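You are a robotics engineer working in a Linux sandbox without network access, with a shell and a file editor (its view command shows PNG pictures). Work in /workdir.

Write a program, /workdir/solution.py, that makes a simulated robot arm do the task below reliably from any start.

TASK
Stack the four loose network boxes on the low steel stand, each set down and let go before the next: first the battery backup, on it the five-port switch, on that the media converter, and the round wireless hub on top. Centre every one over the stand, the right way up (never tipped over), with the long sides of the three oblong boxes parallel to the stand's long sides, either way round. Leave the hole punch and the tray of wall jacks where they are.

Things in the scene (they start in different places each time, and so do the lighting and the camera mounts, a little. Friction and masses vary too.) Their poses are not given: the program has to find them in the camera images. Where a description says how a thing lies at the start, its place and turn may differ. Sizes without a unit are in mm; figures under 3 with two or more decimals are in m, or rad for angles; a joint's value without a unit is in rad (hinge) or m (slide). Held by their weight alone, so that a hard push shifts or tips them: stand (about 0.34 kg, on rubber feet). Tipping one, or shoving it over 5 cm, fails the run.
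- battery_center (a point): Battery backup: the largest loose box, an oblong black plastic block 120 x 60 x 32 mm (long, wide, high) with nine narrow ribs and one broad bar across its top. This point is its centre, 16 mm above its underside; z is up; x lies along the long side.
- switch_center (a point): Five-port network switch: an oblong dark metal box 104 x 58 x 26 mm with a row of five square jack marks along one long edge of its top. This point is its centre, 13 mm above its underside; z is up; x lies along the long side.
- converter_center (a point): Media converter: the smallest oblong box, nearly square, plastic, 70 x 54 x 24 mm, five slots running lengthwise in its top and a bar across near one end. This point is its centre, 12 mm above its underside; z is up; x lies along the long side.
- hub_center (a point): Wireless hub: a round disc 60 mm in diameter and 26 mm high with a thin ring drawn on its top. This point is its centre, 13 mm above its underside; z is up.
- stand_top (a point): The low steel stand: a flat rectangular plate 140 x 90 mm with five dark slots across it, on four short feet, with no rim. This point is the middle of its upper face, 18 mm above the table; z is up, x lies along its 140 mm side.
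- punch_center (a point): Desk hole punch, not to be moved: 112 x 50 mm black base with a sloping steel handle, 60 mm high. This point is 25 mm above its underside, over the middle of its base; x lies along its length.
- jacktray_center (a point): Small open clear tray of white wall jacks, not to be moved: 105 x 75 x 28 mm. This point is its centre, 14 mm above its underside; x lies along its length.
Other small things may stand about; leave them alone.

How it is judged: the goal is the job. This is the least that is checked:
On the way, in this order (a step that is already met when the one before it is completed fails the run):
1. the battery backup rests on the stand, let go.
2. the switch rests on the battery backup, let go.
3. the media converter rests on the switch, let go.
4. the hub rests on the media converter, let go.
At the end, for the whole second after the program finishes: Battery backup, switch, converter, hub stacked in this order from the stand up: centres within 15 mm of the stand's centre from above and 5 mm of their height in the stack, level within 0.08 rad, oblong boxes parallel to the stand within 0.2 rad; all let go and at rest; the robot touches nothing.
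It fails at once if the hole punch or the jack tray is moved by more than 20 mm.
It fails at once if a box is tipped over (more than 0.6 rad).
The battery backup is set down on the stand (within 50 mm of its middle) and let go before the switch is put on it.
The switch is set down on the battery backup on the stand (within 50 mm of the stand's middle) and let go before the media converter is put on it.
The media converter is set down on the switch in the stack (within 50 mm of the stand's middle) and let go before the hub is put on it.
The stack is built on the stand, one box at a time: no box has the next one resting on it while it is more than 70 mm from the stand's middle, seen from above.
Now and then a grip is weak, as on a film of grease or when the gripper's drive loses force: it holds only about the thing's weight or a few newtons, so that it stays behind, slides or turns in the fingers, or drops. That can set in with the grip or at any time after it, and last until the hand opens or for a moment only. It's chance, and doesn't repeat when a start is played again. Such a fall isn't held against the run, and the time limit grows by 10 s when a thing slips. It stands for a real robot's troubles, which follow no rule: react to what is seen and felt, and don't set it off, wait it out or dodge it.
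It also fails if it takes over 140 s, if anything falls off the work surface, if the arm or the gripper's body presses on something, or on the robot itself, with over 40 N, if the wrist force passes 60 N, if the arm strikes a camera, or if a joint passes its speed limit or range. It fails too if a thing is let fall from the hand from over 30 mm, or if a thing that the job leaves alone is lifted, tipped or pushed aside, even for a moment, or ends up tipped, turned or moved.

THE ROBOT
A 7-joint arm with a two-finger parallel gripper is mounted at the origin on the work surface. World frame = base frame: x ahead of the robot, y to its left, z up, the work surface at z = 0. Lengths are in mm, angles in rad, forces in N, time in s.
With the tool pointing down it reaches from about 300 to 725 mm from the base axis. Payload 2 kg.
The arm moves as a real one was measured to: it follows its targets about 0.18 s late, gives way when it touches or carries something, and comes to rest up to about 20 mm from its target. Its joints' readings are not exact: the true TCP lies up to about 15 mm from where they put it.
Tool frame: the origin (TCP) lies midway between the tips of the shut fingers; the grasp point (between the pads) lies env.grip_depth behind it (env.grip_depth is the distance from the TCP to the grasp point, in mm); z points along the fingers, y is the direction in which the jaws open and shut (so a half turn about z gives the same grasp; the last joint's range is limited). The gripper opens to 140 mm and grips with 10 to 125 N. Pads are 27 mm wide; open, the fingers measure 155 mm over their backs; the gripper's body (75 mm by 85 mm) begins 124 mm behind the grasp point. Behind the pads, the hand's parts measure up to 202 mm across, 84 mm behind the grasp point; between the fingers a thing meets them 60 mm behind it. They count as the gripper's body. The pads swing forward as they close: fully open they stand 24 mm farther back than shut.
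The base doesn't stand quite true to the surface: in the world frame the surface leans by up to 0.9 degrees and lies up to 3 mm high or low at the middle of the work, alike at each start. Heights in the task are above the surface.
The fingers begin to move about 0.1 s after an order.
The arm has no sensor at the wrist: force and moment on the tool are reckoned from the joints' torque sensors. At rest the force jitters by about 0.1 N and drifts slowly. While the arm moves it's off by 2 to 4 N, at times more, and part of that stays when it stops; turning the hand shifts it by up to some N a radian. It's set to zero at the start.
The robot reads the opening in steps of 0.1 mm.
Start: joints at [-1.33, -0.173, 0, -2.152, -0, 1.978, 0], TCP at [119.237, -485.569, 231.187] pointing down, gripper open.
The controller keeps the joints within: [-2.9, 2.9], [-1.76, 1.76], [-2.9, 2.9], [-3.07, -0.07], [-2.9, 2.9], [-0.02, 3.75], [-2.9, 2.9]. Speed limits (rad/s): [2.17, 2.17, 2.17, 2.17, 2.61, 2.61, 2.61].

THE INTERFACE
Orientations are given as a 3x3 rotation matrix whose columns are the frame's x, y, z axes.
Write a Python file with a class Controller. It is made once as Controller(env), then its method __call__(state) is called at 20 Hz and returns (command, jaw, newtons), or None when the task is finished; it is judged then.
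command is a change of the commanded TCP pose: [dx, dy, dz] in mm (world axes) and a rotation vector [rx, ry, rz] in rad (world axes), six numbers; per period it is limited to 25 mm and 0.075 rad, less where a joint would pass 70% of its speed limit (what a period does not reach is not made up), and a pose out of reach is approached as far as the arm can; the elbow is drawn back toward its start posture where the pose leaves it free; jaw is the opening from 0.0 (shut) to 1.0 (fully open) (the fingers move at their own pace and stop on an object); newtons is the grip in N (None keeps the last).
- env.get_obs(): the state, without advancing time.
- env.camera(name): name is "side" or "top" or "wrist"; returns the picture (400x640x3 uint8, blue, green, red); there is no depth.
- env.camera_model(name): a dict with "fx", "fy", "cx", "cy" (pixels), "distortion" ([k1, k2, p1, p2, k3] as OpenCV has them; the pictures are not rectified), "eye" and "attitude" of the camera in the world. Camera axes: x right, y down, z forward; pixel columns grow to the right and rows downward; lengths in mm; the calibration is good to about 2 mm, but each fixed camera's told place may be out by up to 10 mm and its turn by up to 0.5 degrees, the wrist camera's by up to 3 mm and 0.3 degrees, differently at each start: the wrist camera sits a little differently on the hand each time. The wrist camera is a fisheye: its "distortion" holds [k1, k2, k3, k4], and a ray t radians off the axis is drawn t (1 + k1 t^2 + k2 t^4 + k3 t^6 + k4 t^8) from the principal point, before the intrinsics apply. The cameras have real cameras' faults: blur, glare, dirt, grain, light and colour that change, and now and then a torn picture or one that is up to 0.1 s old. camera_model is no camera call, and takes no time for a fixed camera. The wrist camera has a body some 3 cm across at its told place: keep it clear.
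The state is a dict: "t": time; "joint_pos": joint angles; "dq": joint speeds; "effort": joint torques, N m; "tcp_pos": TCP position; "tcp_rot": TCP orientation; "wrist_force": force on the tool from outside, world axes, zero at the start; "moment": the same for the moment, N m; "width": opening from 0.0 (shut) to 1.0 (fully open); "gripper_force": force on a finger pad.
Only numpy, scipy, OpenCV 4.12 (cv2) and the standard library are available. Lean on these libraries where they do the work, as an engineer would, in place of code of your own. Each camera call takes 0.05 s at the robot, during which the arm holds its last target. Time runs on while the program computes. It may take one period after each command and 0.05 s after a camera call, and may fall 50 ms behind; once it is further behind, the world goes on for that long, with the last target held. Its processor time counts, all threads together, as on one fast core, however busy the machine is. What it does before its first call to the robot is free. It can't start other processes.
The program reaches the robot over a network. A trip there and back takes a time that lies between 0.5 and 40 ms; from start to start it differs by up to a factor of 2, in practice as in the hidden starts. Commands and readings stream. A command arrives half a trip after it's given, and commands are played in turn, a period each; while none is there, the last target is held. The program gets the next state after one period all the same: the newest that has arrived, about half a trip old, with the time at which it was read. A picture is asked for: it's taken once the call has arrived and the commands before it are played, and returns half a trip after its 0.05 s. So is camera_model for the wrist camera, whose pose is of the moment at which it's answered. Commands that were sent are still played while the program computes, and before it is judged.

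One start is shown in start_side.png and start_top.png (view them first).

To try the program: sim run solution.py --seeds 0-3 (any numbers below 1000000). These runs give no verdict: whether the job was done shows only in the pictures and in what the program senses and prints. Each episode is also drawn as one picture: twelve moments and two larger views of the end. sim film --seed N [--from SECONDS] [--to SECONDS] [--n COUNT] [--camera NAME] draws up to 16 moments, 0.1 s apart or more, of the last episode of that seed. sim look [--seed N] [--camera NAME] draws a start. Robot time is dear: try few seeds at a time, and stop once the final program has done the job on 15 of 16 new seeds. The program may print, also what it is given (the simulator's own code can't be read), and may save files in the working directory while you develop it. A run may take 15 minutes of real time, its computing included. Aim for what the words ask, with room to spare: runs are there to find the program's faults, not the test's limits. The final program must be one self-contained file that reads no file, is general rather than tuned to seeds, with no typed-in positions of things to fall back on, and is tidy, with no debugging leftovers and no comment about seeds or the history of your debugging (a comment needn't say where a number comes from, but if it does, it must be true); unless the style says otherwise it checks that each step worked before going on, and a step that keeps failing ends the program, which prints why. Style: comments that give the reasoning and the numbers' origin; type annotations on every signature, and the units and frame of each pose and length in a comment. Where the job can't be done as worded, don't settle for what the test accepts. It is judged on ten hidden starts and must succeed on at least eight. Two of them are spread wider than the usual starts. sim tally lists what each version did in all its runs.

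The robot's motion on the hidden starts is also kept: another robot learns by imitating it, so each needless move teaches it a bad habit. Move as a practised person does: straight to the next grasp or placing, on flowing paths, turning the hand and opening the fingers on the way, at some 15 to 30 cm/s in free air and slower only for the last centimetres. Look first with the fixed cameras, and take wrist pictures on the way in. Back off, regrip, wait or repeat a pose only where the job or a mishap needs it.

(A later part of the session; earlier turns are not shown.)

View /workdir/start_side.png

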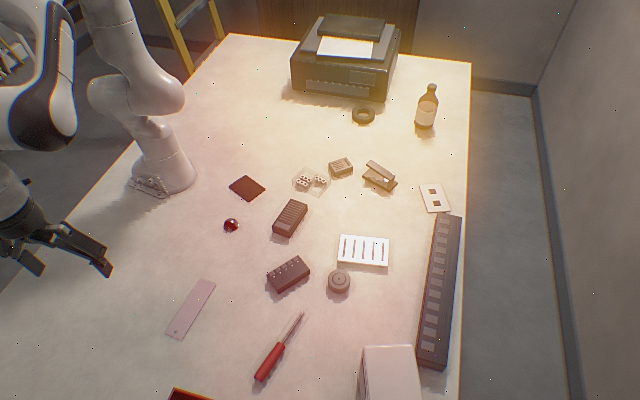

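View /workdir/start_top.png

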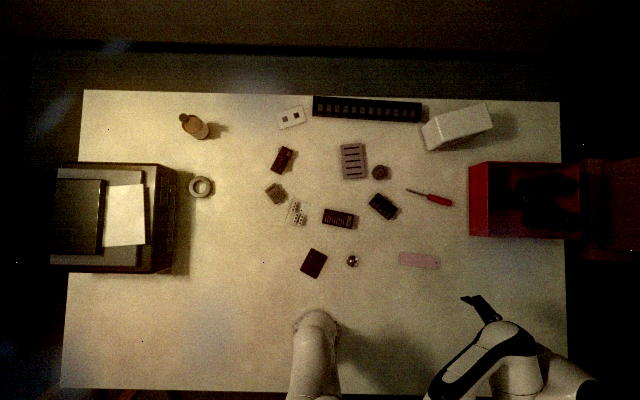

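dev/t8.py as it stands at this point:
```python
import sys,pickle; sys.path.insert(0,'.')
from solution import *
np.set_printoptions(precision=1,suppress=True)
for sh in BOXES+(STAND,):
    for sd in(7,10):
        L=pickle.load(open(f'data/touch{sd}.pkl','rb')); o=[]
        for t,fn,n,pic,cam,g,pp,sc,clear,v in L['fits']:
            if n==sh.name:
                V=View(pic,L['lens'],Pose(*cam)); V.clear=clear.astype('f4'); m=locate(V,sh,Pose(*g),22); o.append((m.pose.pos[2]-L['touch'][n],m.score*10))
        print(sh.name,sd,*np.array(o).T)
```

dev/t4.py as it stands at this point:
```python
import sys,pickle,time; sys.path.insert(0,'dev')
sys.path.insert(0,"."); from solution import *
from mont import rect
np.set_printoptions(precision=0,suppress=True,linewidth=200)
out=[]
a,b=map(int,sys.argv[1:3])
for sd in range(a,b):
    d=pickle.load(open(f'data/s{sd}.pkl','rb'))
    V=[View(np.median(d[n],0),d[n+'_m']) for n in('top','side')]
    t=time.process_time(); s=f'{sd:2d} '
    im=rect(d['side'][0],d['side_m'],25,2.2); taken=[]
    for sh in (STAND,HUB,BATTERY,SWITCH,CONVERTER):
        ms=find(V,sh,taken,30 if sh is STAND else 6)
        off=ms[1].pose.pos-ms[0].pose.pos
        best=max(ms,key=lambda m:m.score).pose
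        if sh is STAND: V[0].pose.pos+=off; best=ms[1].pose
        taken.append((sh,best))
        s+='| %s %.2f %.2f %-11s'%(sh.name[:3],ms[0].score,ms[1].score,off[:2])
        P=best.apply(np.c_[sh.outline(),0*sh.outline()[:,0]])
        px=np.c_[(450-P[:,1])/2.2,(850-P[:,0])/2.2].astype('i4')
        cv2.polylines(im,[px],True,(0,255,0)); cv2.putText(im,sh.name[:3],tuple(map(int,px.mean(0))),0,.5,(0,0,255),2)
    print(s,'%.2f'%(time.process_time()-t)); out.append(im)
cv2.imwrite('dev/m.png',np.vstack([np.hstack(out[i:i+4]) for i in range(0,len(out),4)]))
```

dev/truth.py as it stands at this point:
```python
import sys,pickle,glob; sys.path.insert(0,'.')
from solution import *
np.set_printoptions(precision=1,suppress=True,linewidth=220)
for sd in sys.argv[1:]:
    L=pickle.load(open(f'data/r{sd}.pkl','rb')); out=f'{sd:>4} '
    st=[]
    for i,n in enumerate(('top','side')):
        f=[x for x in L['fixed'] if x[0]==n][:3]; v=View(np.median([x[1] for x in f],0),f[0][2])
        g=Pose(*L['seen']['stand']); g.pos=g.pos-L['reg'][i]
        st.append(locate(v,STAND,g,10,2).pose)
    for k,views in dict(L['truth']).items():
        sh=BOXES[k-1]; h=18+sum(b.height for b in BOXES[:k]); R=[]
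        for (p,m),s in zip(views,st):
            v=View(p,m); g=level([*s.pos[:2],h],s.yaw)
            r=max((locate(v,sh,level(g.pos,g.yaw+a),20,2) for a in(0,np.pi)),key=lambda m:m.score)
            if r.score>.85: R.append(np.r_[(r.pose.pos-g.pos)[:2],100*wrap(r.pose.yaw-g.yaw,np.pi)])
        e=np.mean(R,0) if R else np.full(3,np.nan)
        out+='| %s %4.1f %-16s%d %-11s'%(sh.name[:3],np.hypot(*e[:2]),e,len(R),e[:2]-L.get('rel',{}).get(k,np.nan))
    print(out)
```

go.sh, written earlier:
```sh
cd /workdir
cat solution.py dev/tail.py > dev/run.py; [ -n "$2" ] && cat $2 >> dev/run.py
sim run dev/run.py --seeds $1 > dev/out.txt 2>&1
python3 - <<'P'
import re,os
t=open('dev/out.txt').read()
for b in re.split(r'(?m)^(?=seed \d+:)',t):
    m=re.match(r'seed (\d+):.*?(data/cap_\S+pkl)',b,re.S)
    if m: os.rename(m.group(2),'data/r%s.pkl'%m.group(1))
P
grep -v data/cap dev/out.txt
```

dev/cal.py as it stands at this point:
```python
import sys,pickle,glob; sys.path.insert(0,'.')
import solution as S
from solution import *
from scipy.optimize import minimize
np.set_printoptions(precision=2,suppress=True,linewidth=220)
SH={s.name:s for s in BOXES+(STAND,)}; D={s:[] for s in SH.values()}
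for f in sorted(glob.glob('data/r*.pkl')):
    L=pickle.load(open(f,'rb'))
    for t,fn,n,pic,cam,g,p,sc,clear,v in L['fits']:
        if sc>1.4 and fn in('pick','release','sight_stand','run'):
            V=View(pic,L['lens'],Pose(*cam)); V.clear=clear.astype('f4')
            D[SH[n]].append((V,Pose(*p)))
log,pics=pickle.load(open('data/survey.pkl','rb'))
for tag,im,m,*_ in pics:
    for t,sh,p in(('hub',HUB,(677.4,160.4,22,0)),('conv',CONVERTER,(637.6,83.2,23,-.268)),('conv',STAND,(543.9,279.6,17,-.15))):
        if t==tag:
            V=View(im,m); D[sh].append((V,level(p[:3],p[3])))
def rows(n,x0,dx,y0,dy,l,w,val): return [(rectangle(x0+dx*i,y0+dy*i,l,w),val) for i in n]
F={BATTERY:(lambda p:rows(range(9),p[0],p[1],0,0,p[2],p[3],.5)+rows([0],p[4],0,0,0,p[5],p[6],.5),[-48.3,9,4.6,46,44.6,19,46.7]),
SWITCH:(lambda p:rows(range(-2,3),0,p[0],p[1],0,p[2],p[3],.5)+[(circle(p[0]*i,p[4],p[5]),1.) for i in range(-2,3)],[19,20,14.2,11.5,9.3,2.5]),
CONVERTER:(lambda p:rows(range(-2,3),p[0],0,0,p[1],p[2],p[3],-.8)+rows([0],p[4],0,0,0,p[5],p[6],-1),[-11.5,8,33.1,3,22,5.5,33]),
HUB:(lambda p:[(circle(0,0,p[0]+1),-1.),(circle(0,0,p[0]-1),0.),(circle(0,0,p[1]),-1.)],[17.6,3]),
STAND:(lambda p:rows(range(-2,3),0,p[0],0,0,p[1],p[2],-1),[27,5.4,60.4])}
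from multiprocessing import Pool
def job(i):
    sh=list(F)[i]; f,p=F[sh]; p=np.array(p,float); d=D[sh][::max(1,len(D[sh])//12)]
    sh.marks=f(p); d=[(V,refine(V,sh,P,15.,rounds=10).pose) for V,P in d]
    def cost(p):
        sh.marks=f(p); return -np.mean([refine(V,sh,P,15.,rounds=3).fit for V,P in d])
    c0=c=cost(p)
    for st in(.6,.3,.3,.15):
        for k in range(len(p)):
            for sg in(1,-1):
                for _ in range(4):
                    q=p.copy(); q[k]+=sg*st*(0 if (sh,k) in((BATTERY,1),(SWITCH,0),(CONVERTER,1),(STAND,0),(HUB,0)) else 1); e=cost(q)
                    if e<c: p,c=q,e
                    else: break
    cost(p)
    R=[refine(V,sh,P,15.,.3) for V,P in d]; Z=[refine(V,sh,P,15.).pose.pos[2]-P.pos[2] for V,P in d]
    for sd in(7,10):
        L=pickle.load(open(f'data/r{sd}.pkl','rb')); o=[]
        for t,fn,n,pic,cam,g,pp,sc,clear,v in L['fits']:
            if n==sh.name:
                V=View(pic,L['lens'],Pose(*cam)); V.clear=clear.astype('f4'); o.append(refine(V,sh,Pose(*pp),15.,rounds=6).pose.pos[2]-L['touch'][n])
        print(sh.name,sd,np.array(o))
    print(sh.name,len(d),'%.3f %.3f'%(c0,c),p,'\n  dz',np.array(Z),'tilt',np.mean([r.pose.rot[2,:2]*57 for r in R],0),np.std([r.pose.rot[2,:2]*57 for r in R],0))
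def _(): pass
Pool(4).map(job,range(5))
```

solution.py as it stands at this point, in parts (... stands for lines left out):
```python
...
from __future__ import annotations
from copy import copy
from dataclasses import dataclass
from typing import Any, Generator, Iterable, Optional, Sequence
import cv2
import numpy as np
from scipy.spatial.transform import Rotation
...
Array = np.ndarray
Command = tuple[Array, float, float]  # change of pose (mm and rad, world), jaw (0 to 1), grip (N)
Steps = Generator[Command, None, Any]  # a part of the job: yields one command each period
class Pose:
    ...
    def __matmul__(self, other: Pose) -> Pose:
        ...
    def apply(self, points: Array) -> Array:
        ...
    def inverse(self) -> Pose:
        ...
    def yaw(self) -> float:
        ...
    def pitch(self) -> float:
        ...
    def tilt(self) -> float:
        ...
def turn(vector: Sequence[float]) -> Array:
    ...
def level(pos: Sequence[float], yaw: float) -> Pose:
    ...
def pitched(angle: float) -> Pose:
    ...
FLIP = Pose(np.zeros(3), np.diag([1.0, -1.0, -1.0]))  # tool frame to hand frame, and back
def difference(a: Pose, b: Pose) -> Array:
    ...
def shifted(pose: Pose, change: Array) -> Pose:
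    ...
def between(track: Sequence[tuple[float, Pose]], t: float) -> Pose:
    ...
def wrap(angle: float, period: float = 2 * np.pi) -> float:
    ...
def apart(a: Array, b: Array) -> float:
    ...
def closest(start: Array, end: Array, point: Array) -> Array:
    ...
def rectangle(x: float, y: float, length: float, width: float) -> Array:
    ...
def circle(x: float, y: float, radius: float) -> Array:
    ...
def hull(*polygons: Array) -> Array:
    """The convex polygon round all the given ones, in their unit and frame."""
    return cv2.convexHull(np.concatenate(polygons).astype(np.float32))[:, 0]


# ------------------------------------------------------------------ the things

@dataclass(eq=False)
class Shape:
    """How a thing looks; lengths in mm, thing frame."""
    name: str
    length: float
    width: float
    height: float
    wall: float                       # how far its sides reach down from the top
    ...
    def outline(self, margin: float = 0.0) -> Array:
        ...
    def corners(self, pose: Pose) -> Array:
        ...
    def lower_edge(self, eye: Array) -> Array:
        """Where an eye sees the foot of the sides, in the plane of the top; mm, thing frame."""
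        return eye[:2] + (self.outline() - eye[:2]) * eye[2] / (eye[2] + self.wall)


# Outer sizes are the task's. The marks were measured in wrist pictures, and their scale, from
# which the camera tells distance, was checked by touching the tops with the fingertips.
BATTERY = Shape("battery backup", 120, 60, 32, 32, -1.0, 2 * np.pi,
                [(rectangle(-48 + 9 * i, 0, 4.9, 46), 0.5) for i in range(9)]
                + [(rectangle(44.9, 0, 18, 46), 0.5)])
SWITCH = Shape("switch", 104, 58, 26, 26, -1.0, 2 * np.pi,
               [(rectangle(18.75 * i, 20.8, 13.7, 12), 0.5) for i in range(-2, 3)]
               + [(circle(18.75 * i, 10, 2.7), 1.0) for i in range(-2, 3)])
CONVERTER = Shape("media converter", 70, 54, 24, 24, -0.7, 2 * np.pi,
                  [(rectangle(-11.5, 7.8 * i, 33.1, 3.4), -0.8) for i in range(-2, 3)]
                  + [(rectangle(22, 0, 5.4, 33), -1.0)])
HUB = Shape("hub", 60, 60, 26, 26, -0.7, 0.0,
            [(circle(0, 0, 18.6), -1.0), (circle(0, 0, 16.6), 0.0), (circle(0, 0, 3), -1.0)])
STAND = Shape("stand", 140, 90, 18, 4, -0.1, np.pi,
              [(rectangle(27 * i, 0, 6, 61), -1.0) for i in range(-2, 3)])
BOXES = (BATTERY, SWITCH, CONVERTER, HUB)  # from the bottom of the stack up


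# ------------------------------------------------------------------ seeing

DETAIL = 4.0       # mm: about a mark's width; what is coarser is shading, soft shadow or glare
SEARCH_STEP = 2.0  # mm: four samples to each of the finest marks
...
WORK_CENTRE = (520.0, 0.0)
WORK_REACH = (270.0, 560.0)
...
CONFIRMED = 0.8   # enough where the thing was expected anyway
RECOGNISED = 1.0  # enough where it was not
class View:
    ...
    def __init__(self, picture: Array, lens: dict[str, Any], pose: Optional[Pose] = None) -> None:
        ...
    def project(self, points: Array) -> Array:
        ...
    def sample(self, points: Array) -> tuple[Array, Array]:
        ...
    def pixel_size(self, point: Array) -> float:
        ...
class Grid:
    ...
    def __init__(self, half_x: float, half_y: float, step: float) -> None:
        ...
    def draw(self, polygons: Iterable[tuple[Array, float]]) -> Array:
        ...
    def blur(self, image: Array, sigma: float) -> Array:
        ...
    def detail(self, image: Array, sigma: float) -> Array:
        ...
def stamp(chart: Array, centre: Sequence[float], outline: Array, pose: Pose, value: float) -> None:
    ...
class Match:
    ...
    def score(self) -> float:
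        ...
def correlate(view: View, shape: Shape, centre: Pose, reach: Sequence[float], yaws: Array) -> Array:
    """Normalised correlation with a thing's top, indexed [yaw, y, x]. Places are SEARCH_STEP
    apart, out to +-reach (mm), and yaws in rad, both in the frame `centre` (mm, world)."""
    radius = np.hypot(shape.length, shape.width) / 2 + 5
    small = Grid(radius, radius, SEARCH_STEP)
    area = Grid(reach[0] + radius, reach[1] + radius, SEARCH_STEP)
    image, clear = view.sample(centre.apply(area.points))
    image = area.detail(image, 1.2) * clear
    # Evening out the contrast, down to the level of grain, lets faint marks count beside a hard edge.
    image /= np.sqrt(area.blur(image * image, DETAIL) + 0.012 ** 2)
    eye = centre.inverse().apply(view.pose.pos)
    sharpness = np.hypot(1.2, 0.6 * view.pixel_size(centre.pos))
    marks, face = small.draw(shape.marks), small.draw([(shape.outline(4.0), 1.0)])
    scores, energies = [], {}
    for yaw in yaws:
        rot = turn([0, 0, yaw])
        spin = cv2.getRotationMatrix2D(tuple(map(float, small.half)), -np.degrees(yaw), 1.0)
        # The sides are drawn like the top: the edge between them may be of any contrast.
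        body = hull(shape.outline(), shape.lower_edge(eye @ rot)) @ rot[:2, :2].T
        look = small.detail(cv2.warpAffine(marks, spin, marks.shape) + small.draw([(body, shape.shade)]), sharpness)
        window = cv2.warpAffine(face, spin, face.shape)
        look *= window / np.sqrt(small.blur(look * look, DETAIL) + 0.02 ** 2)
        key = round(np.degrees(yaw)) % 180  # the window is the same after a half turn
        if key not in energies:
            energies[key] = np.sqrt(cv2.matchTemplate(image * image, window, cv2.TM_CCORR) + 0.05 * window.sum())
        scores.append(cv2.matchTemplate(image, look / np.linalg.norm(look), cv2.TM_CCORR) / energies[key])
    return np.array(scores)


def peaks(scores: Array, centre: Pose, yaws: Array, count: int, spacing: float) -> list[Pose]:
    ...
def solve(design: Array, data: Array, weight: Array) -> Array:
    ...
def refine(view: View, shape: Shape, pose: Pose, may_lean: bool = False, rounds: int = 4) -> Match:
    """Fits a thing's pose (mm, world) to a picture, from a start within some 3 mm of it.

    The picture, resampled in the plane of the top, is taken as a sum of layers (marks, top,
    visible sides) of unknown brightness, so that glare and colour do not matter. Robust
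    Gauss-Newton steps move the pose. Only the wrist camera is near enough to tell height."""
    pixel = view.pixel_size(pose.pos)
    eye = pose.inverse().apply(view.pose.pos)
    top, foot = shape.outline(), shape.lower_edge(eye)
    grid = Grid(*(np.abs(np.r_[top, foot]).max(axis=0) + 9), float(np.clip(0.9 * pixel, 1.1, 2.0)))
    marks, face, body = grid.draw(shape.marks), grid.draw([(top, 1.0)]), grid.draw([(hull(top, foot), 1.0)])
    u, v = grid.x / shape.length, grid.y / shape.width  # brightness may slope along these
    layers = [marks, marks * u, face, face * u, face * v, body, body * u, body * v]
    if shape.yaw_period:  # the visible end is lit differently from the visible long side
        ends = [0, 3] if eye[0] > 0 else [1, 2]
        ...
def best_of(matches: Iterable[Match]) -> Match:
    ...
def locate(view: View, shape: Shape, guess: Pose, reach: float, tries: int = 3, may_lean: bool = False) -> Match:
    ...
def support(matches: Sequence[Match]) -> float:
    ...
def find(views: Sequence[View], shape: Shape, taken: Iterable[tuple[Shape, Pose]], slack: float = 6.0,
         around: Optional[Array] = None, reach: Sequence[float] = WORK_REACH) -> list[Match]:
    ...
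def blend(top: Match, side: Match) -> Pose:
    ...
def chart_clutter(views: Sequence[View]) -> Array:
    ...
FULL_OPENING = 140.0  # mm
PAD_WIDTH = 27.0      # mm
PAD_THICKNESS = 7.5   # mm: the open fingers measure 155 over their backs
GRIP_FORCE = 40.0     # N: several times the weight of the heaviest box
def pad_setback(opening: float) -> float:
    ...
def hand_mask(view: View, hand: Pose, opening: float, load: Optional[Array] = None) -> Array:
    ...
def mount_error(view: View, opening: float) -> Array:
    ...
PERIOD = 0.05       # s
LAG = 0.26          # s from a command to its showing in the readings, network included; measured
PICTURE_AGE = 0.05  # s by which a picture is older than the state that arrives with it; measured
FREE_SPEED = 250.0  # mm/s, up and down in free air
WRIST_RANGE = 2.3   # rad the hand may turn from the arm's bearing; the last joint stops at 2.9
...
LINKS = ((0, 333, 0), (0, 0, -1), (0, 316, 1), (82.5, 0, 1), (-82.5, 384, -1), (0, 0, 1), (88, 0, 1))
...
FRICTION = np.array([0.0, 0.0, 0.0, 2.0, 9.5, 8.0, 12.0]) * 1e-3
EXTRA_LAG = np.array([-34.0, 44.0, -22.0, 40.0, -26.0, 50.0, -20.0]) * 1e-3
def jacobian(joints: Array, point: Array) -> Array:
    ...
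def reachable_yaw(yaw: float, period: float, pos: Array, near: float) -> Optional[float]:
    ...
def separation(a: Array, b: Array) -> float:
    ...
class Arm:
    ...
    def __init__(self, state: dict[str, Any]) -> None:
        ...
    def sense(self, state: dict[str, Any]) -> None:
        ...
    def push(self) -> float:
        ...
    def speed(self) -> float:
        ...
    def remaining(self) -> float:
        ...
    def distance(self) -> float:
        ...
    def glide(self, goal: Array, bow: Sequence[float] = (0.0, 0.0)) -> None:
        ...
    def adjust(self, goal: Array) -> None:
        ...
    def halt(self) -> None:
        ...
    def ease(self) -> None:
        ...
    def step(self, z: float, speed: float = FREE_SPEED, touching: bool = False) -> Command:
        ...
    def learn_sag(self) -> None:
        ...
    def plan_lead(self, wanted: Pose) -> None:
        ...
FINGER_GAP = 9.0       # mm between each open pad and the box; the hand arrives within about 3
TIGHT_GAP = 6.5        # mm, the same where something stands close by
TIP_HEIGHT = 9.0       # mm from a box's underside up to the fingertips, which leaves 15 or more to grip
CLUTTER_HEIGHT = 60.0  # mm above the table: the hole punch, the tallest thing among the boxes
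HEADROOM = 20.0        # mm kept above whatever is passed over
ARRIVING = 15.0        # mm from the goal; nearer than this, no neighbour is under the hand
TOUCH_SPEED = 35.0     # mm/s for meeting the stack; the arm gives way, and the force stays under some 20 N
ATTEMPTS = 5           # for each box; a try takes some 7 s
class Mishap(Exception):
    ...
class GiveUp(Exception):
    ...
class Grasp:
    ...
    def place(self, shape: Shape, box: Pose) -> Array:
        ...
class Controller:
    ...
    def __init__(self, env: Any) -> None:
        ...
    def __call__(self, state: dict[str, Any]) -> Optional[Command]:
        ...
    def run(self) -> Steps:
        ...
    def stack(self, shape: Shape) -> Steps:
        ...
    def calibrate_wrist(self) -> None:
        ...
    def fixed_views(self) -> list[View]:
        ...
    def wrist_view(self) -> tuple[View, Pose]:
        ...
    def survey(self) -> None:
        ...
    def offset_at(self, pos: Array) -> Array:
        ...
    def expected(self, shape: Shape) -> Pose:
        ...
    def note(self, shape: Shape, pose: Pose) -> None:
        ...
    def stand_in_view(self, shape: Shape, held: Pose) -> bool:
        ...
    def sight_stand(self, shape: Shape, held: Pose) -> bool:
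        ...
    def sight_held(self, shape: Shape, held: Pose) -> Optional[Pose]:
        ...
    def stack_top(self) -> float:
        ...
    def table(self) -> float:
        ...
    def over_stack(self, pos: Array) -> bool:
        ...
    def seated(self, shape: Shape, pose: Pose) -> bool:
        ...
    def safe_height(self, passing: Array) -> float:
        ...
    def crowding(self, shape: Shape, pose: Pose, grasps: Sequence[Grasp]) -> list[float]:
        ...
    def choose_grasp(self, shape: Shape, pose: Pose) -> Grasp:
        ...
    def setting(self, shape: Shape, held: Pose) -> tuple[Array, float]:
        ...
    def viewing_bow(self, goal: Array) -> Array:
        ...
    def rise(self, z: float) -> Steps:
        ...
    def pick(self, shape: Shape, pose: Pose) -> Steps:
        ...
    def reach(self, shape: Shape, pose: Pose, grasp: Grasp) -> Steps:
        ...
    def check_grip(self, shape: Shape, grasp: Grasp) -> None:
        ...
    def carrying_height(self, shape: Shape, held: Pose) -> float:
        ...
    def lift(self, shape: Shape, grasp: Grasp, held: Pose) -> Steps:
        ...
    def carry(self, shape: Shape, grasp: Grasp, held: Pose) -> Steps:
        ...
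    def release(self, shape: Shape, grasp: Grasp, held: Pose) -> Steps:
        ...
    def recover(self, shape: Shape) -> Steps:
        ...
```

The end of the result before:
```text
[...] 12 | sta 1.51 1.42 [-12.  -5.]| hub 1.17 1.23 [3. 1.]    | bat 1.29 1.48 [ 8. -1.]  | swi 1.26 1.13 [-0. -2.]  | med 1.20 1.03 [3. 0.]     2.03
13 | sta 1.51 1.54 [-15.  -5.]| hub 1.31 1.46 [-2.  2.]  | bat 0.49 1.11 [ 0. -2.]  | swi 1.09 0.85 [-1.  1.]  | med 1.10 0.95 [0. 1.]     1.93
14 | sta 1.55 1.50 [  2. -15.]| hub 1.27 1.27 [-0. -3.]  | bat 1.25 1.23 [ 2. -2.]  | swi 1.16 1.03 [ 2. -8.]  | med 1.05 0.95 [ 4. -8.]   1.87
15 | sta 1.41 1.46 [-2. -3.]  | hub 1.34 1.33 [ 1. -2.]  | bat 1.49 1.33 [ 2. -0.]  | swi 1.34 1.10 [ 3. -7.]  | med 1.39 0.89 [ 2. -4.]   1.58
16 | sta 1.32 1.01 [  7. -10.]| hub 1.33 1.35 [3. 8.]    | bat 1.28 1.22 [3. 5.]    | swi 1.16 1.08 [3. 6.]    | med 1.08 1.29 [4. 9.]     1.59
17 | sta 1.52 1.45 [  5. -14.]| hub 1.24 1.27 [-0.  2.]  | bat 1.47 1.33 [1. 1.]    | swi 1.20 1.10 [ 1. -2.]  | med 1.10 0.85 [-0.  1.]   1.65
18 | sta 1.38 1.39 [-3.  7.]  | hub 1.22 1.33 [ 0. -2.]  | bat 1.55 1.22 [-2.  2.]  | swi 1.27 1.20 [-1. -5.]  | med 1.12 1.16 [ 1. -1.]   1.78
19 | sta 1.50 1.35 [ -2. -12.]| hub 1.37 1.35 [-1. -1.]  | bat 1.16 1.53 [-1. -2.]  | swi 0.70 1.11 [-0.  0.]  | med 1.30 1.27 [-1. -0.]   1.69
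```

```bash
cd /workdir; cat > dev/t9.py <<'E'
import sys,pickle; sys.path.insert(0,'.')
from solution import *
rows=[]
for sd in(7,10):
  o=[]
  for sh in (CONVERTER,SWITCH,HUB):
    L=pickle.load(open(f'data/touch{sd}.pkl','rb'))
    t,fn,n,pic,cam,g,pp,sc,clear,v=[f for f in L['fits'] if f[2]==sh.name][-1]
    V=View(pic,L['lens'],Pose(*cam)); V.clear=clear.astype('f4'); P=locate(V,sh,Pose(*g),22).pose
    z=L['touch'][n]-1.5; P.pos=V.pose.pos+(P.pos-V.pose.pos)*(V.pose.pos[2]-z)/(V.pose.pos[2]-P.pos[2])
    G=Grid(62,45,.2); im=np.exp(V.sample(P.apply(G.points))[0]); im=cv2.cvtColor(cv2.normalize(im,None,0,255,cv2.NORM_MINMAX).astype('u1'),8)
    for q in [sh.outline()]+[m[0] for m in sh.marks]: cv2.polylines(im,[np.int32(q/.2+G.half)],True,(0,255,0))
    o.append(im)
  rows.append(np.hstack(o))
cv2.imwrite('dev/m.png',np.vstack(rows))
E
python3 dev/t9.py
```

View /workdir/dev/m.png

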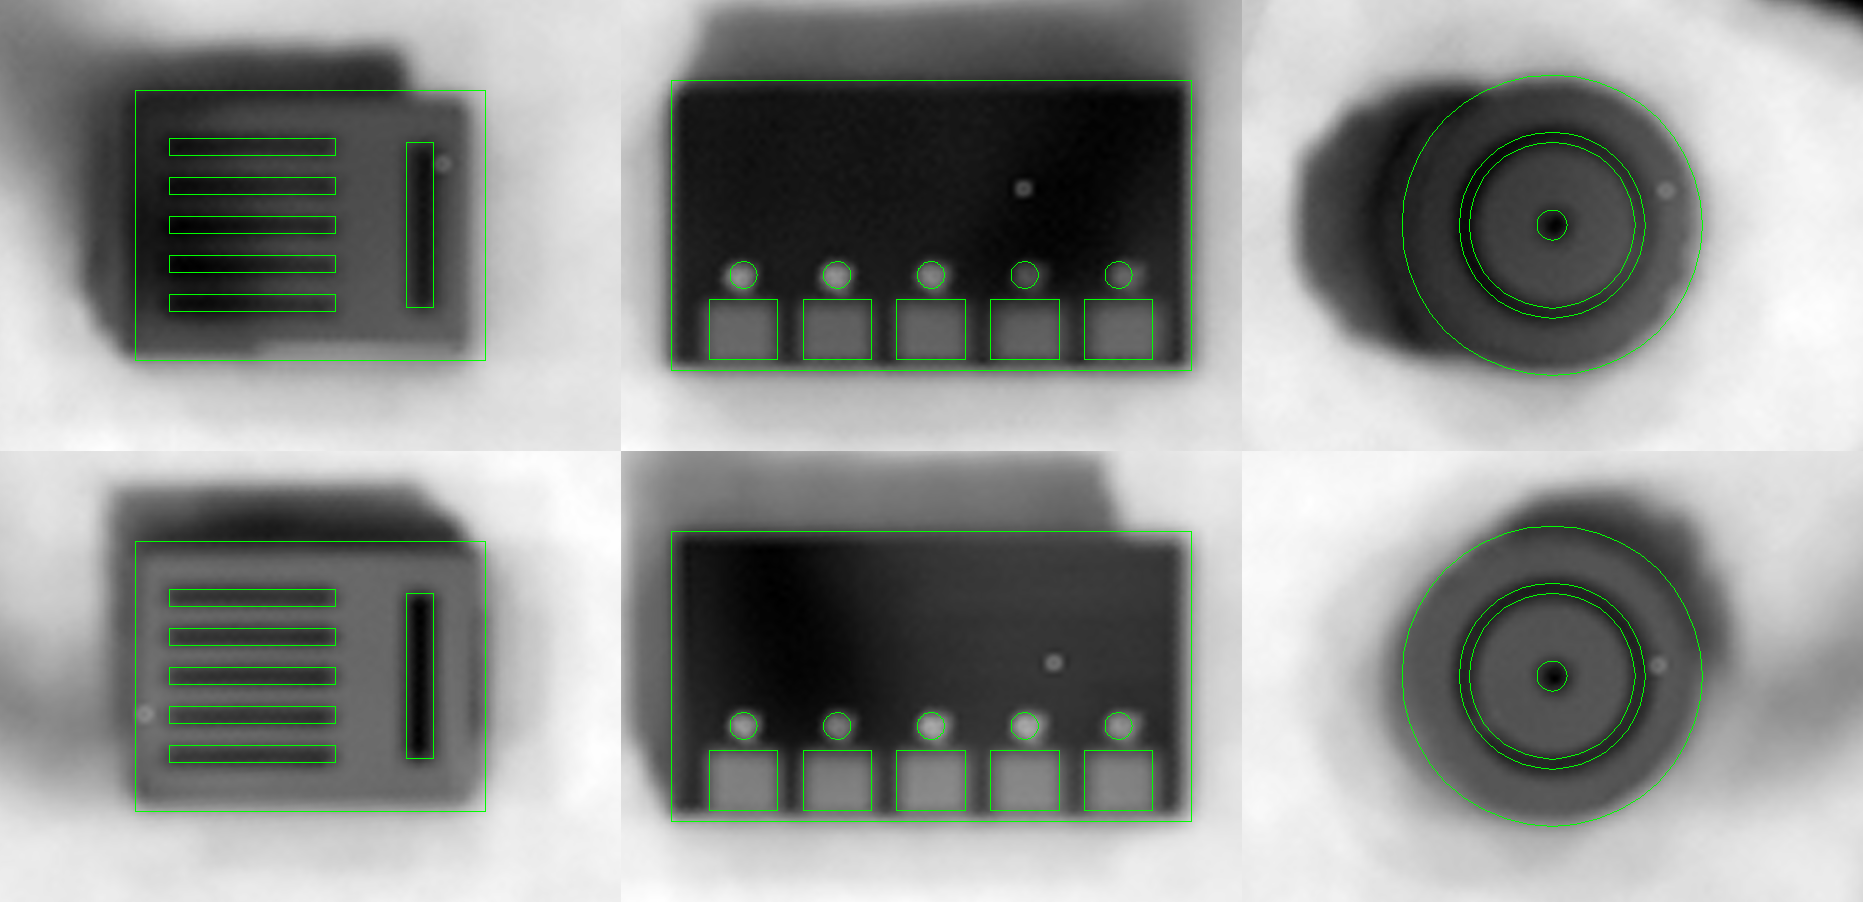

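```bash
cd /workdir; python3 - <<'E'
s=open('solution.py').read()
s=s.replace('''    wall: float                       # how far''','''    bevel: float                      # how much its rounded edges take off the look of each side
    wall: float                       # how far''')
s=s.replace("120, 60, 32, 32,","120, 60, 32, 1.0, 32,").replace("104, 58, 26, 26,","104, 58, 26, 1.0, 26,").replace("70, 54, 24, 24,","70, 54, 24, 2.0, 24,").replace("60, 60, 26, 26,","60, 60, 26, 1.0, 26,").replace("140, 90, 18, 4,","140, 90, 18, 0.0, 4,")
s=s.replace("eye[:2] + (self.outline() - eye[:2])","eye[:2] + (self.outline(-self.bevel) - eye[:2])").replace("hull(shape.outline(), shape.lower_edge","hull(shape.outline(-shape.bevel), shape.lower_edge").replace("top, foot = shape.outline(), ","top, foot = shape.outline(-shape.bevel), ")
open('solution.py','w').write(s)
s=open('dev/cal.py').read()
s=s.replace("glob.glob('data/r*.pkl')","glob.glob('data/r*.pkl')+glob.glob('data/touch*')").replace("f'data/r{sd}.pkl'","f'data/touch{sd}.pkl'").replace("sc>1.4","sc>1.25")
s=s.replace(",15.,rounds",",rounds").replace(",15.,.3)",",True)").replace(",15.)",")")
s=s.replace("[-48.3,9,4.6,46,44.6,19,46.7]","[-48,9,4.9,46,44.9,18,46,1]").replace("[19,20,14.2,11.5,9.3,2.5]","[18.9,20.8,13.7,12,10,2.7,1]").replace("[-11.5,8,33.1,3,22,5.5,33]","[-11.5,7.85,33.1,3.4,22,5.4,33,2]").replace("[17.6,3]","[17.6,3,1]").replace("[27,5.4,60.4]","[27,6,61,0]")
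s=s.replace("sh.marks=f(p);","sh.marks=f(p); sh.bevel=p[-1];")
open('dev/cal.py','w').write(s)
E
OMP_NUM_THREADS=1 python3 dev/cal.py | grep -v dz
```

```text
media converter 7 [-24.2   13.59   4.03   3.84]
media converter 10 [2.62 2.89 2.68 4.17]
media converter 13 -0.535 -0.540 [-10.6    7.85  32.8    2.95  22.6    5.55  33.     2.3 ] 
switch 7 [4.03 3.69 5.26 4.15]
switch 10 [ 1.38 -1.29 -2.16 -0.76]
switch 18 -0.611 -0.623 [18.9  20.65 13.7  11.4  10.    2.85  1.3 ] 
hub 7 [2.33 7.04 7.41 5.12]
hub 10 [-2.71 -3.19 -1.79  0.97]
hub 18 -0.522 -0.523 [17.6   3.    1.15] 
stand 7 [-5.68  1.14  0.41  2.41]
stand 10 [-6.09 -3.01 -4.63 -1.45]
stand 13 -0.641 -0.686 [27.    6.45 61.3   2.7 ] 
battery backup 7 [ 1.65  0.19 -0.5   0.28]
battery backup 10 [ 4.36 -0.1  -1.28 -0.56]
battery backup 22 -0.714 -0.718 [-47.7    9.     4.75  46.15  44.9   17.7   46.15   1.3 ]
```

```bash
cd /workdir; python3 - <<'E'
s=open('solution.py').read()
s=s.replace("120, 60, 32, 1.0,","120, 60, 32, 1.3,").replace("-48 + 9 * i, 0, 4.9, 46","-47.7 + 9 * i, 0, 4.8, 46").replace("44.9, 0, 18, 46","44.9, 0, 17.7, 46")
s=s.replace("104, 58, 26, 1.0,","104, 58, 26, 1.2,").replace("18.75 * i, 20.8, 13.7, 12","19 * i, 20.7, 13.8, 11.5").replace("18.75 * i, 10, 2.7","19 * i, 10, 2.8")
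s=s.replace("70, 54, 24, 2.0,","70, 54, 24, 2.0,").replace("-11.5, 7.8 * i, 33.1, 3.4","-10.8, 8 * i, 33.2, 3").replace("22, 0, 5.4, 33","22.8, 0, 5.6, 33.5")
s=s.replace("circle(0, 0, 18.6)","circle(0, 0, 18.7)").replace("circle(0, 0, 16.6)","circle(0, 0, 16.7)").replace("140, 90, 18, 0.0, 4","140, 90, 18, 2.0, 4").replace("27 * i, 0, 6, 61","27 * i, 0, 6.2, 61")
open('solution.py','w').write(s)
E
python3 dev/t8.py; OMP_NUM_THREADS=1 python3 dev/t4.py 0 20 | cut -c1-170 > dev/t4.txt &  bash dev/go.sh 6,8,9,15; wait; cat dev/t4.txt; python3 dev/truth.py 6 8 9 15
```

```text
battery backup 7 [-0.1 -0.6 -0.4  0.6] [12.7 14.8 15.4 15.9]
battery backup 10 [ 4.7  0.3 -1.3 -0.6] [14.1 16.8 17.2 17.5]
switch 7 [1.8 1.4 3.7 3.3] [14.3 16.4 16.8 16.3]
switch 10 [-2.8 -1.7 -3.2 -1.6] [12.5 14.8 15.3 15.9]
media converter 7 [ 9.5  9.4  0.2 -1.7] [ 3.9 13.5 14.2 13.9]
media converter 10 [-2.6 -1.5 -1.3 -0.4] [15.5 16.  16.4 16.5]
hub 7 [0.3 1.9 5.7 3.5] [13.8 14.8 14.4 14.5]
hub 10 [-4.4 -4.6 -3.6 -0.8] [13.1 14.8 15.1 14.9]
stand 7 [-5.3  0.7  0.   1.7] [15.  17.3 16.7 16.6]
stand 10 [-4.3 -3.7 -5.  -1.4] [16.4 17.1 16.6 16.3]
seed 6: ran (35.84 s, 2.07 s of it while the program computed)
  peaks (forces smoothed over 0.04 s; joint_speed as a share of its limit): {'wrist_N': 10.81, 'joint_speed': 0.59}
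  printed:
      6.5 reach bat d= [6.  1.1 4.6] yaw 0.01 tilt [-0. -0.] fit 0.72 0.95 seen 1.00 v [ 84. 172. -87.] 43ms
      7.3 reach bat d= [1.9 0.2 0.6] yaw -0.01 tilt [ 0. -0.] fit 0.66 0.89 seen 0.88 v [   3.   68. -105.] 63ms
      == gripped: track [1.6 1.3] w 58.2 held [-0.2  0.  25.9] gap 6.5 shift 0.0
      11.9 sight_stand sta d= [ -2.5 -10.8   6.8] yaw 0.03 tilt [0. 0.] fit 0.65 0.96 seen 0.75 v [ -34. -255.    6.] 33ms
      12.0 sight_stand sta d= [-2.1 -2.4  3.8] yaw -0.00 tilt [0. 0.] fit 0.68 0.97 seen 0.70 v [ -21. -181.   -9.] 35ms
      12.7 held (array([-2. , -0.5,  1.7]), 0.0) 37ms
      14.3 release bat d= [ 1.4 -1.1 -1.8] yaw 0.00 tilt [0. 0.] fit 0.65 0.96 seen 0.83 v [15. -4.  8.] 61ms
      == placed: push 10 track [ 0.9 -0.6] box-target [ 2.2 -1.8  0.3]
      16.2 reach swi d= [-3.5 -1.2  3.6] yaw 0.02 tilt [ 0. -0.] fit 0.52 0.84 seen 1.00 v [ -13.   70. -121.] 47ms
      == gripped: track [-0.2  0.3] w 55.7 held [ 0.3  0.  17.7] gap 9.0 shift 0.0
      19.0 held (array([ 0.4, -0.7, -0.4]), -0.0) 37ms
      20.2 release swi d= [ 1.5 -1.  -1.2] yaw -0.01 tilt [0. 0.] fit 0.56 0.94 seen 0.90 v [ 9. -5.  7.] 41ms
      == placed: push 12 track [-0.9  1.2] box-target [0.7 0.2 0.6]
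      22.3 reach med d= [-3.6  3.6  6. ] yaw 0.03 tilt [-0.  0.] fit 0.46 0.87 seen 1.00 v [  22.   77. -138.] 39ms
      == gripped: track [-0.1 -0. ] w 51.3 held [ 0.   0.  14.7] gap 9.0 shift 0.0
      25.4 held (array([-0.3, -0.8, -3.8]), 0.0) 23ms
      26.6 release med d= [ 1.7 -0.5 -2.6] yaw -0.00 tilt [-0. -0.] fit 0.56 0.97 seen 0.96 v [12. -5. 10.] 27ms
      == placed: push 5 track [-2.1  3.4] box-target [-0.3  2.8 -0.5]
      28.5 reach hub d= [-0.1 -2.6 -3.8] yaw -0.00 tilt [0. 0.] fit 0.45 0.84 seen 1.00 v [  29.   60. -138.] 22ms
      == gripped: track [ 0.3 -0.8] w 57.1 held [-0.3  0.  16.2] gap 9.0 shift 0.0
      31.4 held (array([ 1.5, -0.9, -0.9]), 0.0) 24ms
      32.6 release hub d= [ 1.  -0.4 -0.3] yaw 0.00 tilt [-0.  0.] fit 0.37 0.96 seen 1.00 v [ 2.  2. -0.] 21ms
      == placed: push 5 track [-1.6  0.3] box-target [-0.6 -0.1 -0.2]
    All four boxes are stacked.
    t 33.1917 {'bat': array([7.9, 1.3, 3.1]), 'sta': array([ 6.1, -5.5,  6.5]), 'swi': array([ 3. , -5. ,  7.9]), 'med': array([ 0.2, -1. , 11. ]), 'hub': array([ 1.4, -4.8,  7.4])}
seed 8: ran (36.99 s, 1.7 s of it while the program computed)
  peaks (forces smoothed over 0.04 s; joint_speed as a share of its limit): {'wrist_N': 10.76, 'joint_speed': 0.57}
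  printed:
      4.6 reach bat d= [1.8 2.5 6.2] yaw 0.02 tilt [0. 0.] fit 0.72 0.96 seen 0.84 v [212. 109. -95.] 39ms
      5.2 reach bat d= [ 1.8 -0.4  2.9] yaw -0.00 tilt [0. 0.] fit 0.71 0.94 seen 0.86 v [ 61.  68. -92.] 58ms
      == gripped: track [ 1.3 -0.6] w 58.2 held [-1.  0. 26.] gap 6.5 shift 0.0
      7.6 sight_stand sta d= [ 3.9 -5.7  2.7] yaw 0.01 tilt [0. 0.] fit 0.67 0.97 seen 0.63 v [-146. -126.  -31.] 40ms
      8.3 held (array([-1.3,  1. ,  0. ]), 0.0) 33ms
      9.9 release bat d= [ 1.   0.1 -2.5] yaw 0.01 tilt [0. 0.] fit 0.71 0.96 seen 0.80 v [ 7. -8.  6.] 60ms
      == placed: push 8 track [0.1 2.3] box-target [ 1.   2.2 -0.2]
      11.8 reach swi d= [-1.2  2.7  0.6] yaw 0.02 tilt [ 0. -0.] fit 0.67 0.93 seen 0.95 v [ -23.   76. -115.] 38ms
      == gripped: track [-0.5 -0.7] w 55.7 held [ 0.2  0.  16.3] gap 9.0 shift 0.0
      14.6 held (array([ 1. ,  0.6, -1.9]), -0.0) 32ms
      15.9 release swi d= [ 0.6 -0.5 -0.6] yaw 0.01 tilt [0. 0.] fit 0.62 0.95 seen 0.87 v [ 17. -10.  16.] 40ms
      == placed: push 5 track [-2.5  1.1] box-target [-1.9  0.6 -0.5]
      19.6 reach med d= [-0.4  7.6 -2.4] yaw 0.00 tilt [0. 0.] fit 0.56 0.97 seen 0.97 v [ -20.   66. -131.] 27ms
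      20.0 reach med d= [-0.6  0.3 -0.3] yaw 0.01 tilt [0. 0.] fit 0.54 0.96 seen 0.95 v [23. 31. 10.] 27ms
      == gripped: track [1.5 0.7] w 51.8 held [-0.9  0.  17.2] gap 9.0 shift 0.0
      24.5 held (array([0.8, 1.1, 3.6]), -0.0) 36ms
      25.7 release med d= [ 1.9 -0.2 -2.1] yaw 0.00 tilt [-0.  0.] fit 0.59 0.98 seen 0.92 v [18.  1.  9.] 23ms
      == placed: push 4 track [-3.3  2.4] box-target [-1.4  2.   3.1]
      28.4 reach hub d= [ 1.   2.3 -3.7] yaw 0.00 tilt [-0. -0.] fit 0.53 0.94 seen 0.99 v [   1.   86. -116.] 19ms
      == gripped: track [ 0.1 -0.4] w 57.3 held [-0.1  0.  16.2] gap 9.0 shift 0.0
      32.3 held (array([ 1.2,  0.5, -1. ]), -0.0) 23ms
      33.6 release hub d= [ 0.4  0.  -0.3] yaw -0.00 tilt [-0.  0.] fit 0.51 0.97 seen 0.98 v [15.  0.  9.] 26ms
      == placed: push 4 track [-3.4  3.7] box-target [-2.8  3.6 -2.1]
    All four boxes are stacked.
    t 34.2083 {'bat': array([3.6, 2.1, 5.5]), 'sta': array([ 7.5, -3.6,  6.8]), 'swi': array([4.1, 2.3, 6.4]), 'med': array([3.6, 9. , 4.6]), 'hub': array([5.1, 6.8, 3.3])}
seed 9: ran (42.37 s, 3.22 s of it while the program computed)
  peaks (forces smoothed over 0.04 s; joint_speed as a share of its limit): {'wrist_N': 10.42, 'joint_speed': 0.59}
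  printed:
      6.3 reach bat d= [ 0.5 -4.5  6. ] yaw 0.02 tilt [-0.  0.] fit 0.60 0.91 seen 1.00 v [-53. 200. -87.] 47ms
      7.1 reach bat d= [ 0.8  2.6 -0.6] yaw 0.00 tilt [ 0. -0.] fit 0.82 0.97 seen 0.95 v [ -30.   52. -115.] 58ms
      == gripped: track [ 0.1 -0.2] w 58.2 held [-0.   0.  25.3] gap 9.0 shift 0.0
      11.8 held (array([-0.4,  0.1, -0.7]), 0.01) 46ms
      13.6 release bat d= [ 0.5 -0.1 -0.7] yaw 0.00 tilt [0. 0.] fit 0.60 0.89 seen 0.85 v [18. -9. 15.] 47ms
      == placed: push 6 track [ 2.4 -0.6] box-target [ 2.8 -0.8  2.1]
      15.2 reach swi d= [-2.8 -6.6  5.8] yaw 0.01 tilt [ 0. -0.] fit 0.58 0.92 seen 1.00 v [ -46.   97. -128.] 46ms
      15.6 reach swi d= [0.1 0.5 0.1] yaw 0.00 tilt [ 0. -0.] fit 0.60 0.95 seen 0.97 v [ -1. -24.  -0.] 43ms
      == gripped: track [-1.1 -1.7] w 55.8 held [-0.1  0.  17.9] gap 9.0 shift 0.0
      17.9 held (array([ 1.1,  0. , -1.7]), 0.0) 27ms
      19.1 release swi d= [ 2.2 -0.6 -0.9] yaw -0.01 tilt [0. 0.] fit 0.56 0.89 seen 0.90 v [ 19. -10.  18.] 36ms
      == placed: push 16 track [-2.2  3.6] box-target [0.  2.9 1.1]
      20.4 reach med d= [-2.9 -5.7  6.6] yaw 0.01 tilt [-0. -0.] fit 0.52 0.95 seen 1.00 v [-112.  -33. -157.] 28ms
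      == gripped: track [-0.4 -0.6] w 51.5 held [ 0.6  0.  13.5] gap 9.0 shift 0.0
      22.8 held (array([0.4, 0.7, 1.7]), -0.0) 25ms
      23.7 release med d= [-0.9 -0.4 10.2] yaw 0.02 tilt [-0. -0.] fit 0.46 0.73 seen 0.91 v [14. -8. 11.] 27ms
      == placed: push 10 track [-1.9  2.4] box-target [-3.   2.  15.3]
    23.7 s: the media converter is not in its place yet.
      23.8 reach med d= [-0.3  0.4  1.4] yaw -0.02 tilt [-0. -0.] fit 0.46 0.70 seen 0.90 v [11. -7. 12.] 24ms
      == gripped: track [ 1.1 -1.9] w 50.9 held [-0.7  0.  19.3] gap 9.0 shift 0.0
      24.5 held (array([ 3.2,  0.6, -8.3]), -0.21) 22ms
      26.1 release med d= [ 10.4 -16.2  -9. ] yaw -0.02 tilt [0. 0.] fit 0.21 0.35 seen 0.88 v [  6.  -7. -12.] 23ms
      26.2 release med d= [ 10.5 -16.2  -9. ] yaw -0.02 tilt [0. 0.] fit 0.20 0.36 seen 0.88 v [  2.  -4. -10.] 23ms
    26.2 s: the media converter is not to be seen where it was let go.
      found [ 625.2 -269.3   98.1] 0.14
    26.8 s: the media converter is not in its place yet.
      27.4 reach med d= [-1.2 15.9 -8.8] yaw 0.01 tilt [-0.  0.] fit 0.29 0.67 seen 0.79 v [186.  -8. -68.] 35ms
      28.2 reach med d= [-3.5 -0.2  1.8] yaw 0.02 tilt [0. 0.] fit 0.23 0.68 seen 0.96 v [12.  4. -2.] 27ms
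    28.7 s: the fingers met something on the way down to the media converter.
      found [ 606.  -274.3  106.5] -3.01
      33.9 reach hub d= [ 0.8  1.6 -0.9] yaw -0.00 tilt [-0.  0.] fit 0.45 0.94 seen 1.00 v [-35.  87. -90.] 35ms
      == gripped: track [0.3 0.1] w 57.1 held [-0.2  0.  15.7] gap 9.0 shift 0.0
      37.7 held (array([ 0.5, -0.1, -5.5]), -0.0) 29ms
      38.9 release hub d= [0.8 0.1 0.2] yaw -0.00 tilt [-0.  0.] fit 0.56 0.97 seen 1.00 v [14.  3. 10.] 23ms
      == placed: push 6 track [-5.7  2.6] box-target [-4.7  2.7  0.1]
    All four boxes are stacked.
    t 39.45 {'bat': array([ 1.3, -1.9,  3.2]), 'swi': array([-1.4, -8. ,  6.7]), 'med': array([ -3.9, -12.9,  10.2]), 'hub': array([ 0.5, -3.8,  4.8])}
seed 15: ran (35.77 s, 1.2 s of it while the program computed)
  peaks (forces smoothed over 0.04 s; joint_speed as a share of its limit): {'wrist_N': 9.64, 'joint_speed': 0.49}
  printed:
      3.8 reach bat d= [-0.7 -9.8  9.5] yaw 0.03 tilt [0. 0.] fit 0.66 0.90 seen 0.36 v [ 159.  145. -104.] 37ms
      4.5 reach bat d= [ 3.9  0.4 -2.7] yaw 0.00 tilt [0. 0.] fit 0.73 0.94 seen 0.95 v [  55.   37. -116.] 49ms
      == gripped: track [0.4 0. ] w 58.2 held [-0.2  0.  23.3] gap 9.0 shift 0.0
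      6.0 sight_stand sta d= [ 3.3 -1.8  4.7] yaw 0.04 tilt [-0. -0.] fit 0.56 0.86 seen 0.61 v [ -2.  -9. 102.] 48ms
    6.1 s: the battery backup slipped from the fingers.
      found [ 428.  -207.9   36.4] 0.94
    6.7 s: the battery backup is not in its place yet.
      7.2 reach bat d= [0.5 0.6 0.7] yaw -0.00 tilt [0. 0.] fit 0.74 0.95 seen 0.93 v [ -75.   45. -174.] 47ms
      == gripped: track [1.  1.1] w 58.1 held [-1.4  0.  22.6] gap 9.0 shift 0.0
      9.6 held (array([1. , 1.2, 0.9]), 0.0) 34ms
      11.2 release bat d= [ 0.5 -0.2 -5. ] yaw -0.01 tilt [0. 0.] fit 0.61 0.91 seen 0.82 v [18. -9. 15.] 45ms
      == placed: push 5 track [1.1 0.2] box-target [ 1.4  0.  -0.3]
      14.2 reach swi d= [ 2.6  6.3 -2.1] yaw 0.03 tilt [0. 0.] fit 0.65 0.91 seen 0.86 v [  -7.   64. -140.] 37ms
      == gripped: track [ 0.8 -1.3] w 55.9 held [-0.3  0.  18.7] gap 9.0 shift 0.0
      18.1 held (array([1.2, 1.5, 2.5]), -0.0) 32ms
      19.2 release swi d= [ 3.4 -0.1 -2.2] yaw -0.00 tilt [ 0. -0.] fit 0.49 0.86 seen 0.83 v [20. -1. 13.] 35ms
      == placed: push 8 track [-4.1  0.7] box-target [-0.5  0.5  0.6]
      22.0 reach med d= [-0.2  2.9  8.3] yaw 0.02 tilt [-0.  0.] fit 0.50 0.94 seen 0.99 v [ -14.   72. -126.] 27ms
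      22.1 reach med d= [0.4 0.4 1.2] yaw 0.01 tilt [-0.  0.] fit 0.52 0.96 seen 0.97 v [ -23.   20. -125.] 27ms
      == gripped: track [ 0.3 -0.2] w 51.4 held [-0.3  0.  15.3] gap 9.0 shift 0.0
      25.8 held (array([-1.1,  1.9,  1.1]), 0.0) 26ms
      26.7 release med d= [ 2.8  0.2 -3.8] yaw 0.01 tilt [0. 0.] fit 0.40 0.90 seen 0.91 v [13.  5.  6.] 27ms
      == placed: push 10 track [-5.8  1. ] box-target [-2.8  1.1  3.3]
      28.1 reach hub d= [-0.2 -1.7 -0.1] yaw -0.00 tilt [0. 0.] fit 0.51 0.86 seen 1.00 v [ -14.   98. -187.] 23ms
      == gripped: track [0.2 0.3] w 57.1 held [-0.3  0.  15.8] gap 9.0 shift 0.0
      30.8 held (array([ 1.1,  1.3, -0.8]), 0.0) 34ms
      32.2 release hub d= [ 1.1 -0.3  0.7] yaw 0.00 tilt [-0. -0.] fit 0.42 0.87 seen 0.95 v [ 1.  3. -0.] 23ms
      == placed: push 6 track [-3.  -1.2] box-target [-1.7 -1.5 -1.4]
    All four boxes are stacked.
    t 32.8083 {'bat': array([ 3.2, -9.5,  4.1]), 'sta': array([  6.5, -11.2,   6.4]), 'swi': array([ 7.3, -4. ,  3.9]), 'med': array([ 7.1, -1.8,  9.8]), 'hub': array([ 5.3, -9.9,  5.7])}
seed 6 drawn, picture: /workdir/pics/film_38_6.png
seed 8 drawn, picture: /workdir/pics/film_38_8.png
seed 9 drawn, picture: /workdir/pics/film_38_9.png
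seed 15 drawn, picture: /workdir/pics/film_38_15.png
4 run
 0 | sta 1.47 1.40 [-10.  -2.]| hub 1.17 1.45 [1. 1.]    | bat 1.46 0.38 [-3. -0.]  | swi 1.03 0.31 [-2. -1.]  | med 1.22 1.20 [-1. -4.]   2.21
 1 | sta 1.27 1.32 [ 11. -27.]| hub 1.38 1.11 [1. 0.]    | bat 1.52 1.39 [-2.  4.]  | swi 0.97 1.25 [-1.  2.]  | med 1.08 1.20 [-0.  1.]   1.91
 2 | sta 1.30 1.25 [-1.  1.]  | hub 1.46 1.32 [-0. -1.]  | bat 1.05 1.14 [ 1. -3.]  | swi 0.86 0.96 [ 0. -1.]  | med 1.01 1.37 [2. 1.]     1.86
 3 | sta 1.53 1.05 [6. 1.]    | hub 1.28 1.08 [ 3. -7.]  | bat 1.43 1.45 [-1.  4.]  | swi 1.09 1.24 [-2.  6.]  | med 1.26 1.15 [ 1. -9.]   1.65
 4 | sta 1.45 1.27 [ 1. -6.]  | hub 0.79 0.87 [-2. -1.]  | bat 1.19 1.13 [-2.  1.]  | swi 1.00 1.09 [ 2. -1.]  | med 1.17 1.13 [ 6. -1.]   2.06
 5 | sta 1.49 1.43 [2. 0.]    | hub 1.29 1.40 [-2. -2.]  | bat 1.36 0.56 [-3.  1.]  | swi 1.34 0.15 [ 3. -6.]  | med 1.31 1.27 [ 0. -2.]   1.99
 6 | sta 1.45 1.51 [ 5. 13.]  | hub 0.34 1.37 [ 1. -4.]  | bat 1.12 0.89 [ 8. -8.]  | swi 1.01 1.28 [ 4. -3.]  | med 0.32 1.18 [ 0. -6.]   1.93
 7 | sta 1.54 1.41 [-3.  4.]  | hub 1.46 1.25 [-0. -0.]  | bat 1.36 1.48 [ 1. -1.]  | swi 1.15 1.29 [-1.  1.]  | med 1.27 1.22 [ 0. -1.]   1.60
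 8 | sta 1.44 1.43 [-2. -5.]  | hub 0.59 1.35 [-12. -19.]| bat 0.33 1.58 [ 4. -1.]  | swi 0.24 1.22 [8. 5.]    | med 0.58 1.05 [10.  9.]   1.96
 9 | sta 1.47 1.46 [-13.  -1.]| hub 1.22 1.27 [-5. -2.]  | bat 0.78 0.77 [-8. -2.]  | swi 1.03 0.51 [-5.  1.]  | med 1.14 1.48 [ 2. -2.]   1.97
10 | sta 1.55 1.43 [-5. 14.]  | hub 1.16 1.46 [ 1. -1.]  | bat 1.32 1.40 [ 2. -2.]  | swi 1.22 1.24 [ 3. -2.]  | med 0.84 1.11 [-7. -1.]   1.95
11 | sta 1.50 1.37 [12.  2.]  | hub 1.30 1.38 [ 1. -3.]  | bat 1.58 1.46 [-0. -1.]  | swi 1.17 0.90 [-3.  0.]  | med 1.24 1.28 [-2. -1.]   1.71
12 | sta 1.52 1.39 [-12.  -5.]| hub 1.21 1.27 [3. 1.]    | bat 1.31 1.58 [ 7. -0.]  | swi 1.21 1.12 [-0. -1.]  | med 1.25 1.26 [3. 0.]     1.85
13 | sta 1.51 1.47 [-15.  -4.]| hub 1.27 1.47 [-1.  1.]  | bat 0.87 1.19 [-5. -0.]  | swi 1.06 0.82 [-0. -2.]  | med 1.08 0.75 [8. 2.]     2.42
14 | sta 1.55 1.43 [  2. -15.]| hub 1.25 1.34 [-0. -4.]  | bat 1.26 1.40 [ 1. -3.]  | swi 1.05 1.22 [ 0. -9.]  | med 0.99 1.12 [  3. -10.] 1.94
15 | sta 1.36 1.42 [-3. -1.]  | hub 1.37 1.36 [ 1. -4.]  | bat 1.50 1.55 [ 1. -0.]  | swi 1.27 1.30 [ 3. -7.]  | med 1.32 1.11 [ 4. -4.]   1.76
16 | sta 1.32 1.25 [ 7. -6.]  | hub 1.34 1.38 [3. 4.]    | bat 1.27 1.36 [2. 2.]    | swi 1.11 1.09 [1. 2.]    | med 0.80 1.40 [-4.  7.]   1.81
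17 | sta 1.49 1.42 [  5. -15.]| hub 1.20 1.30 [1. 3.]    | bat 1.49 1.36 [0. 4.]    | swi 1.15 1.12 [ 1. -1.]  | med 1.12 0.86 [-1.  1.]   1.86
18 | sta 1.35 1.35 [-3.  8.]  | hub 1.19 1.35 [ 0. -3.]  | bat 1.62 1.33 [-2.  1.]  | swi 1.27 1.18 [-2. -4.]  | med 1.07 1.29 [ 0. -2.]   1.75
19 | sta 1.55 1.38 [ -2. -12.]| hub 1.34 1.32 [-1. -1.]  | bat 1.24 1.61 [-0. -2.]  | swi 0.69 1.18 [0. 0.]    | med 1.34 1.41 [-1. -0.]   1.80
   6 | hub  4.3 [ 4.2 -0.7 -0. ]2 [ 4.8 -0.7]
   8 | hub  3.4 [ 3.4  0.2 -0. ]1 [ 6.2 -3.4]
   9 | hub  9.2 [0.2 9.2 0. ]   1 [4.9 6.5]  
  15 | hub  5.5 [ 3.8 -3.9 -0. ]2 [ 5.5 -2.4]
```

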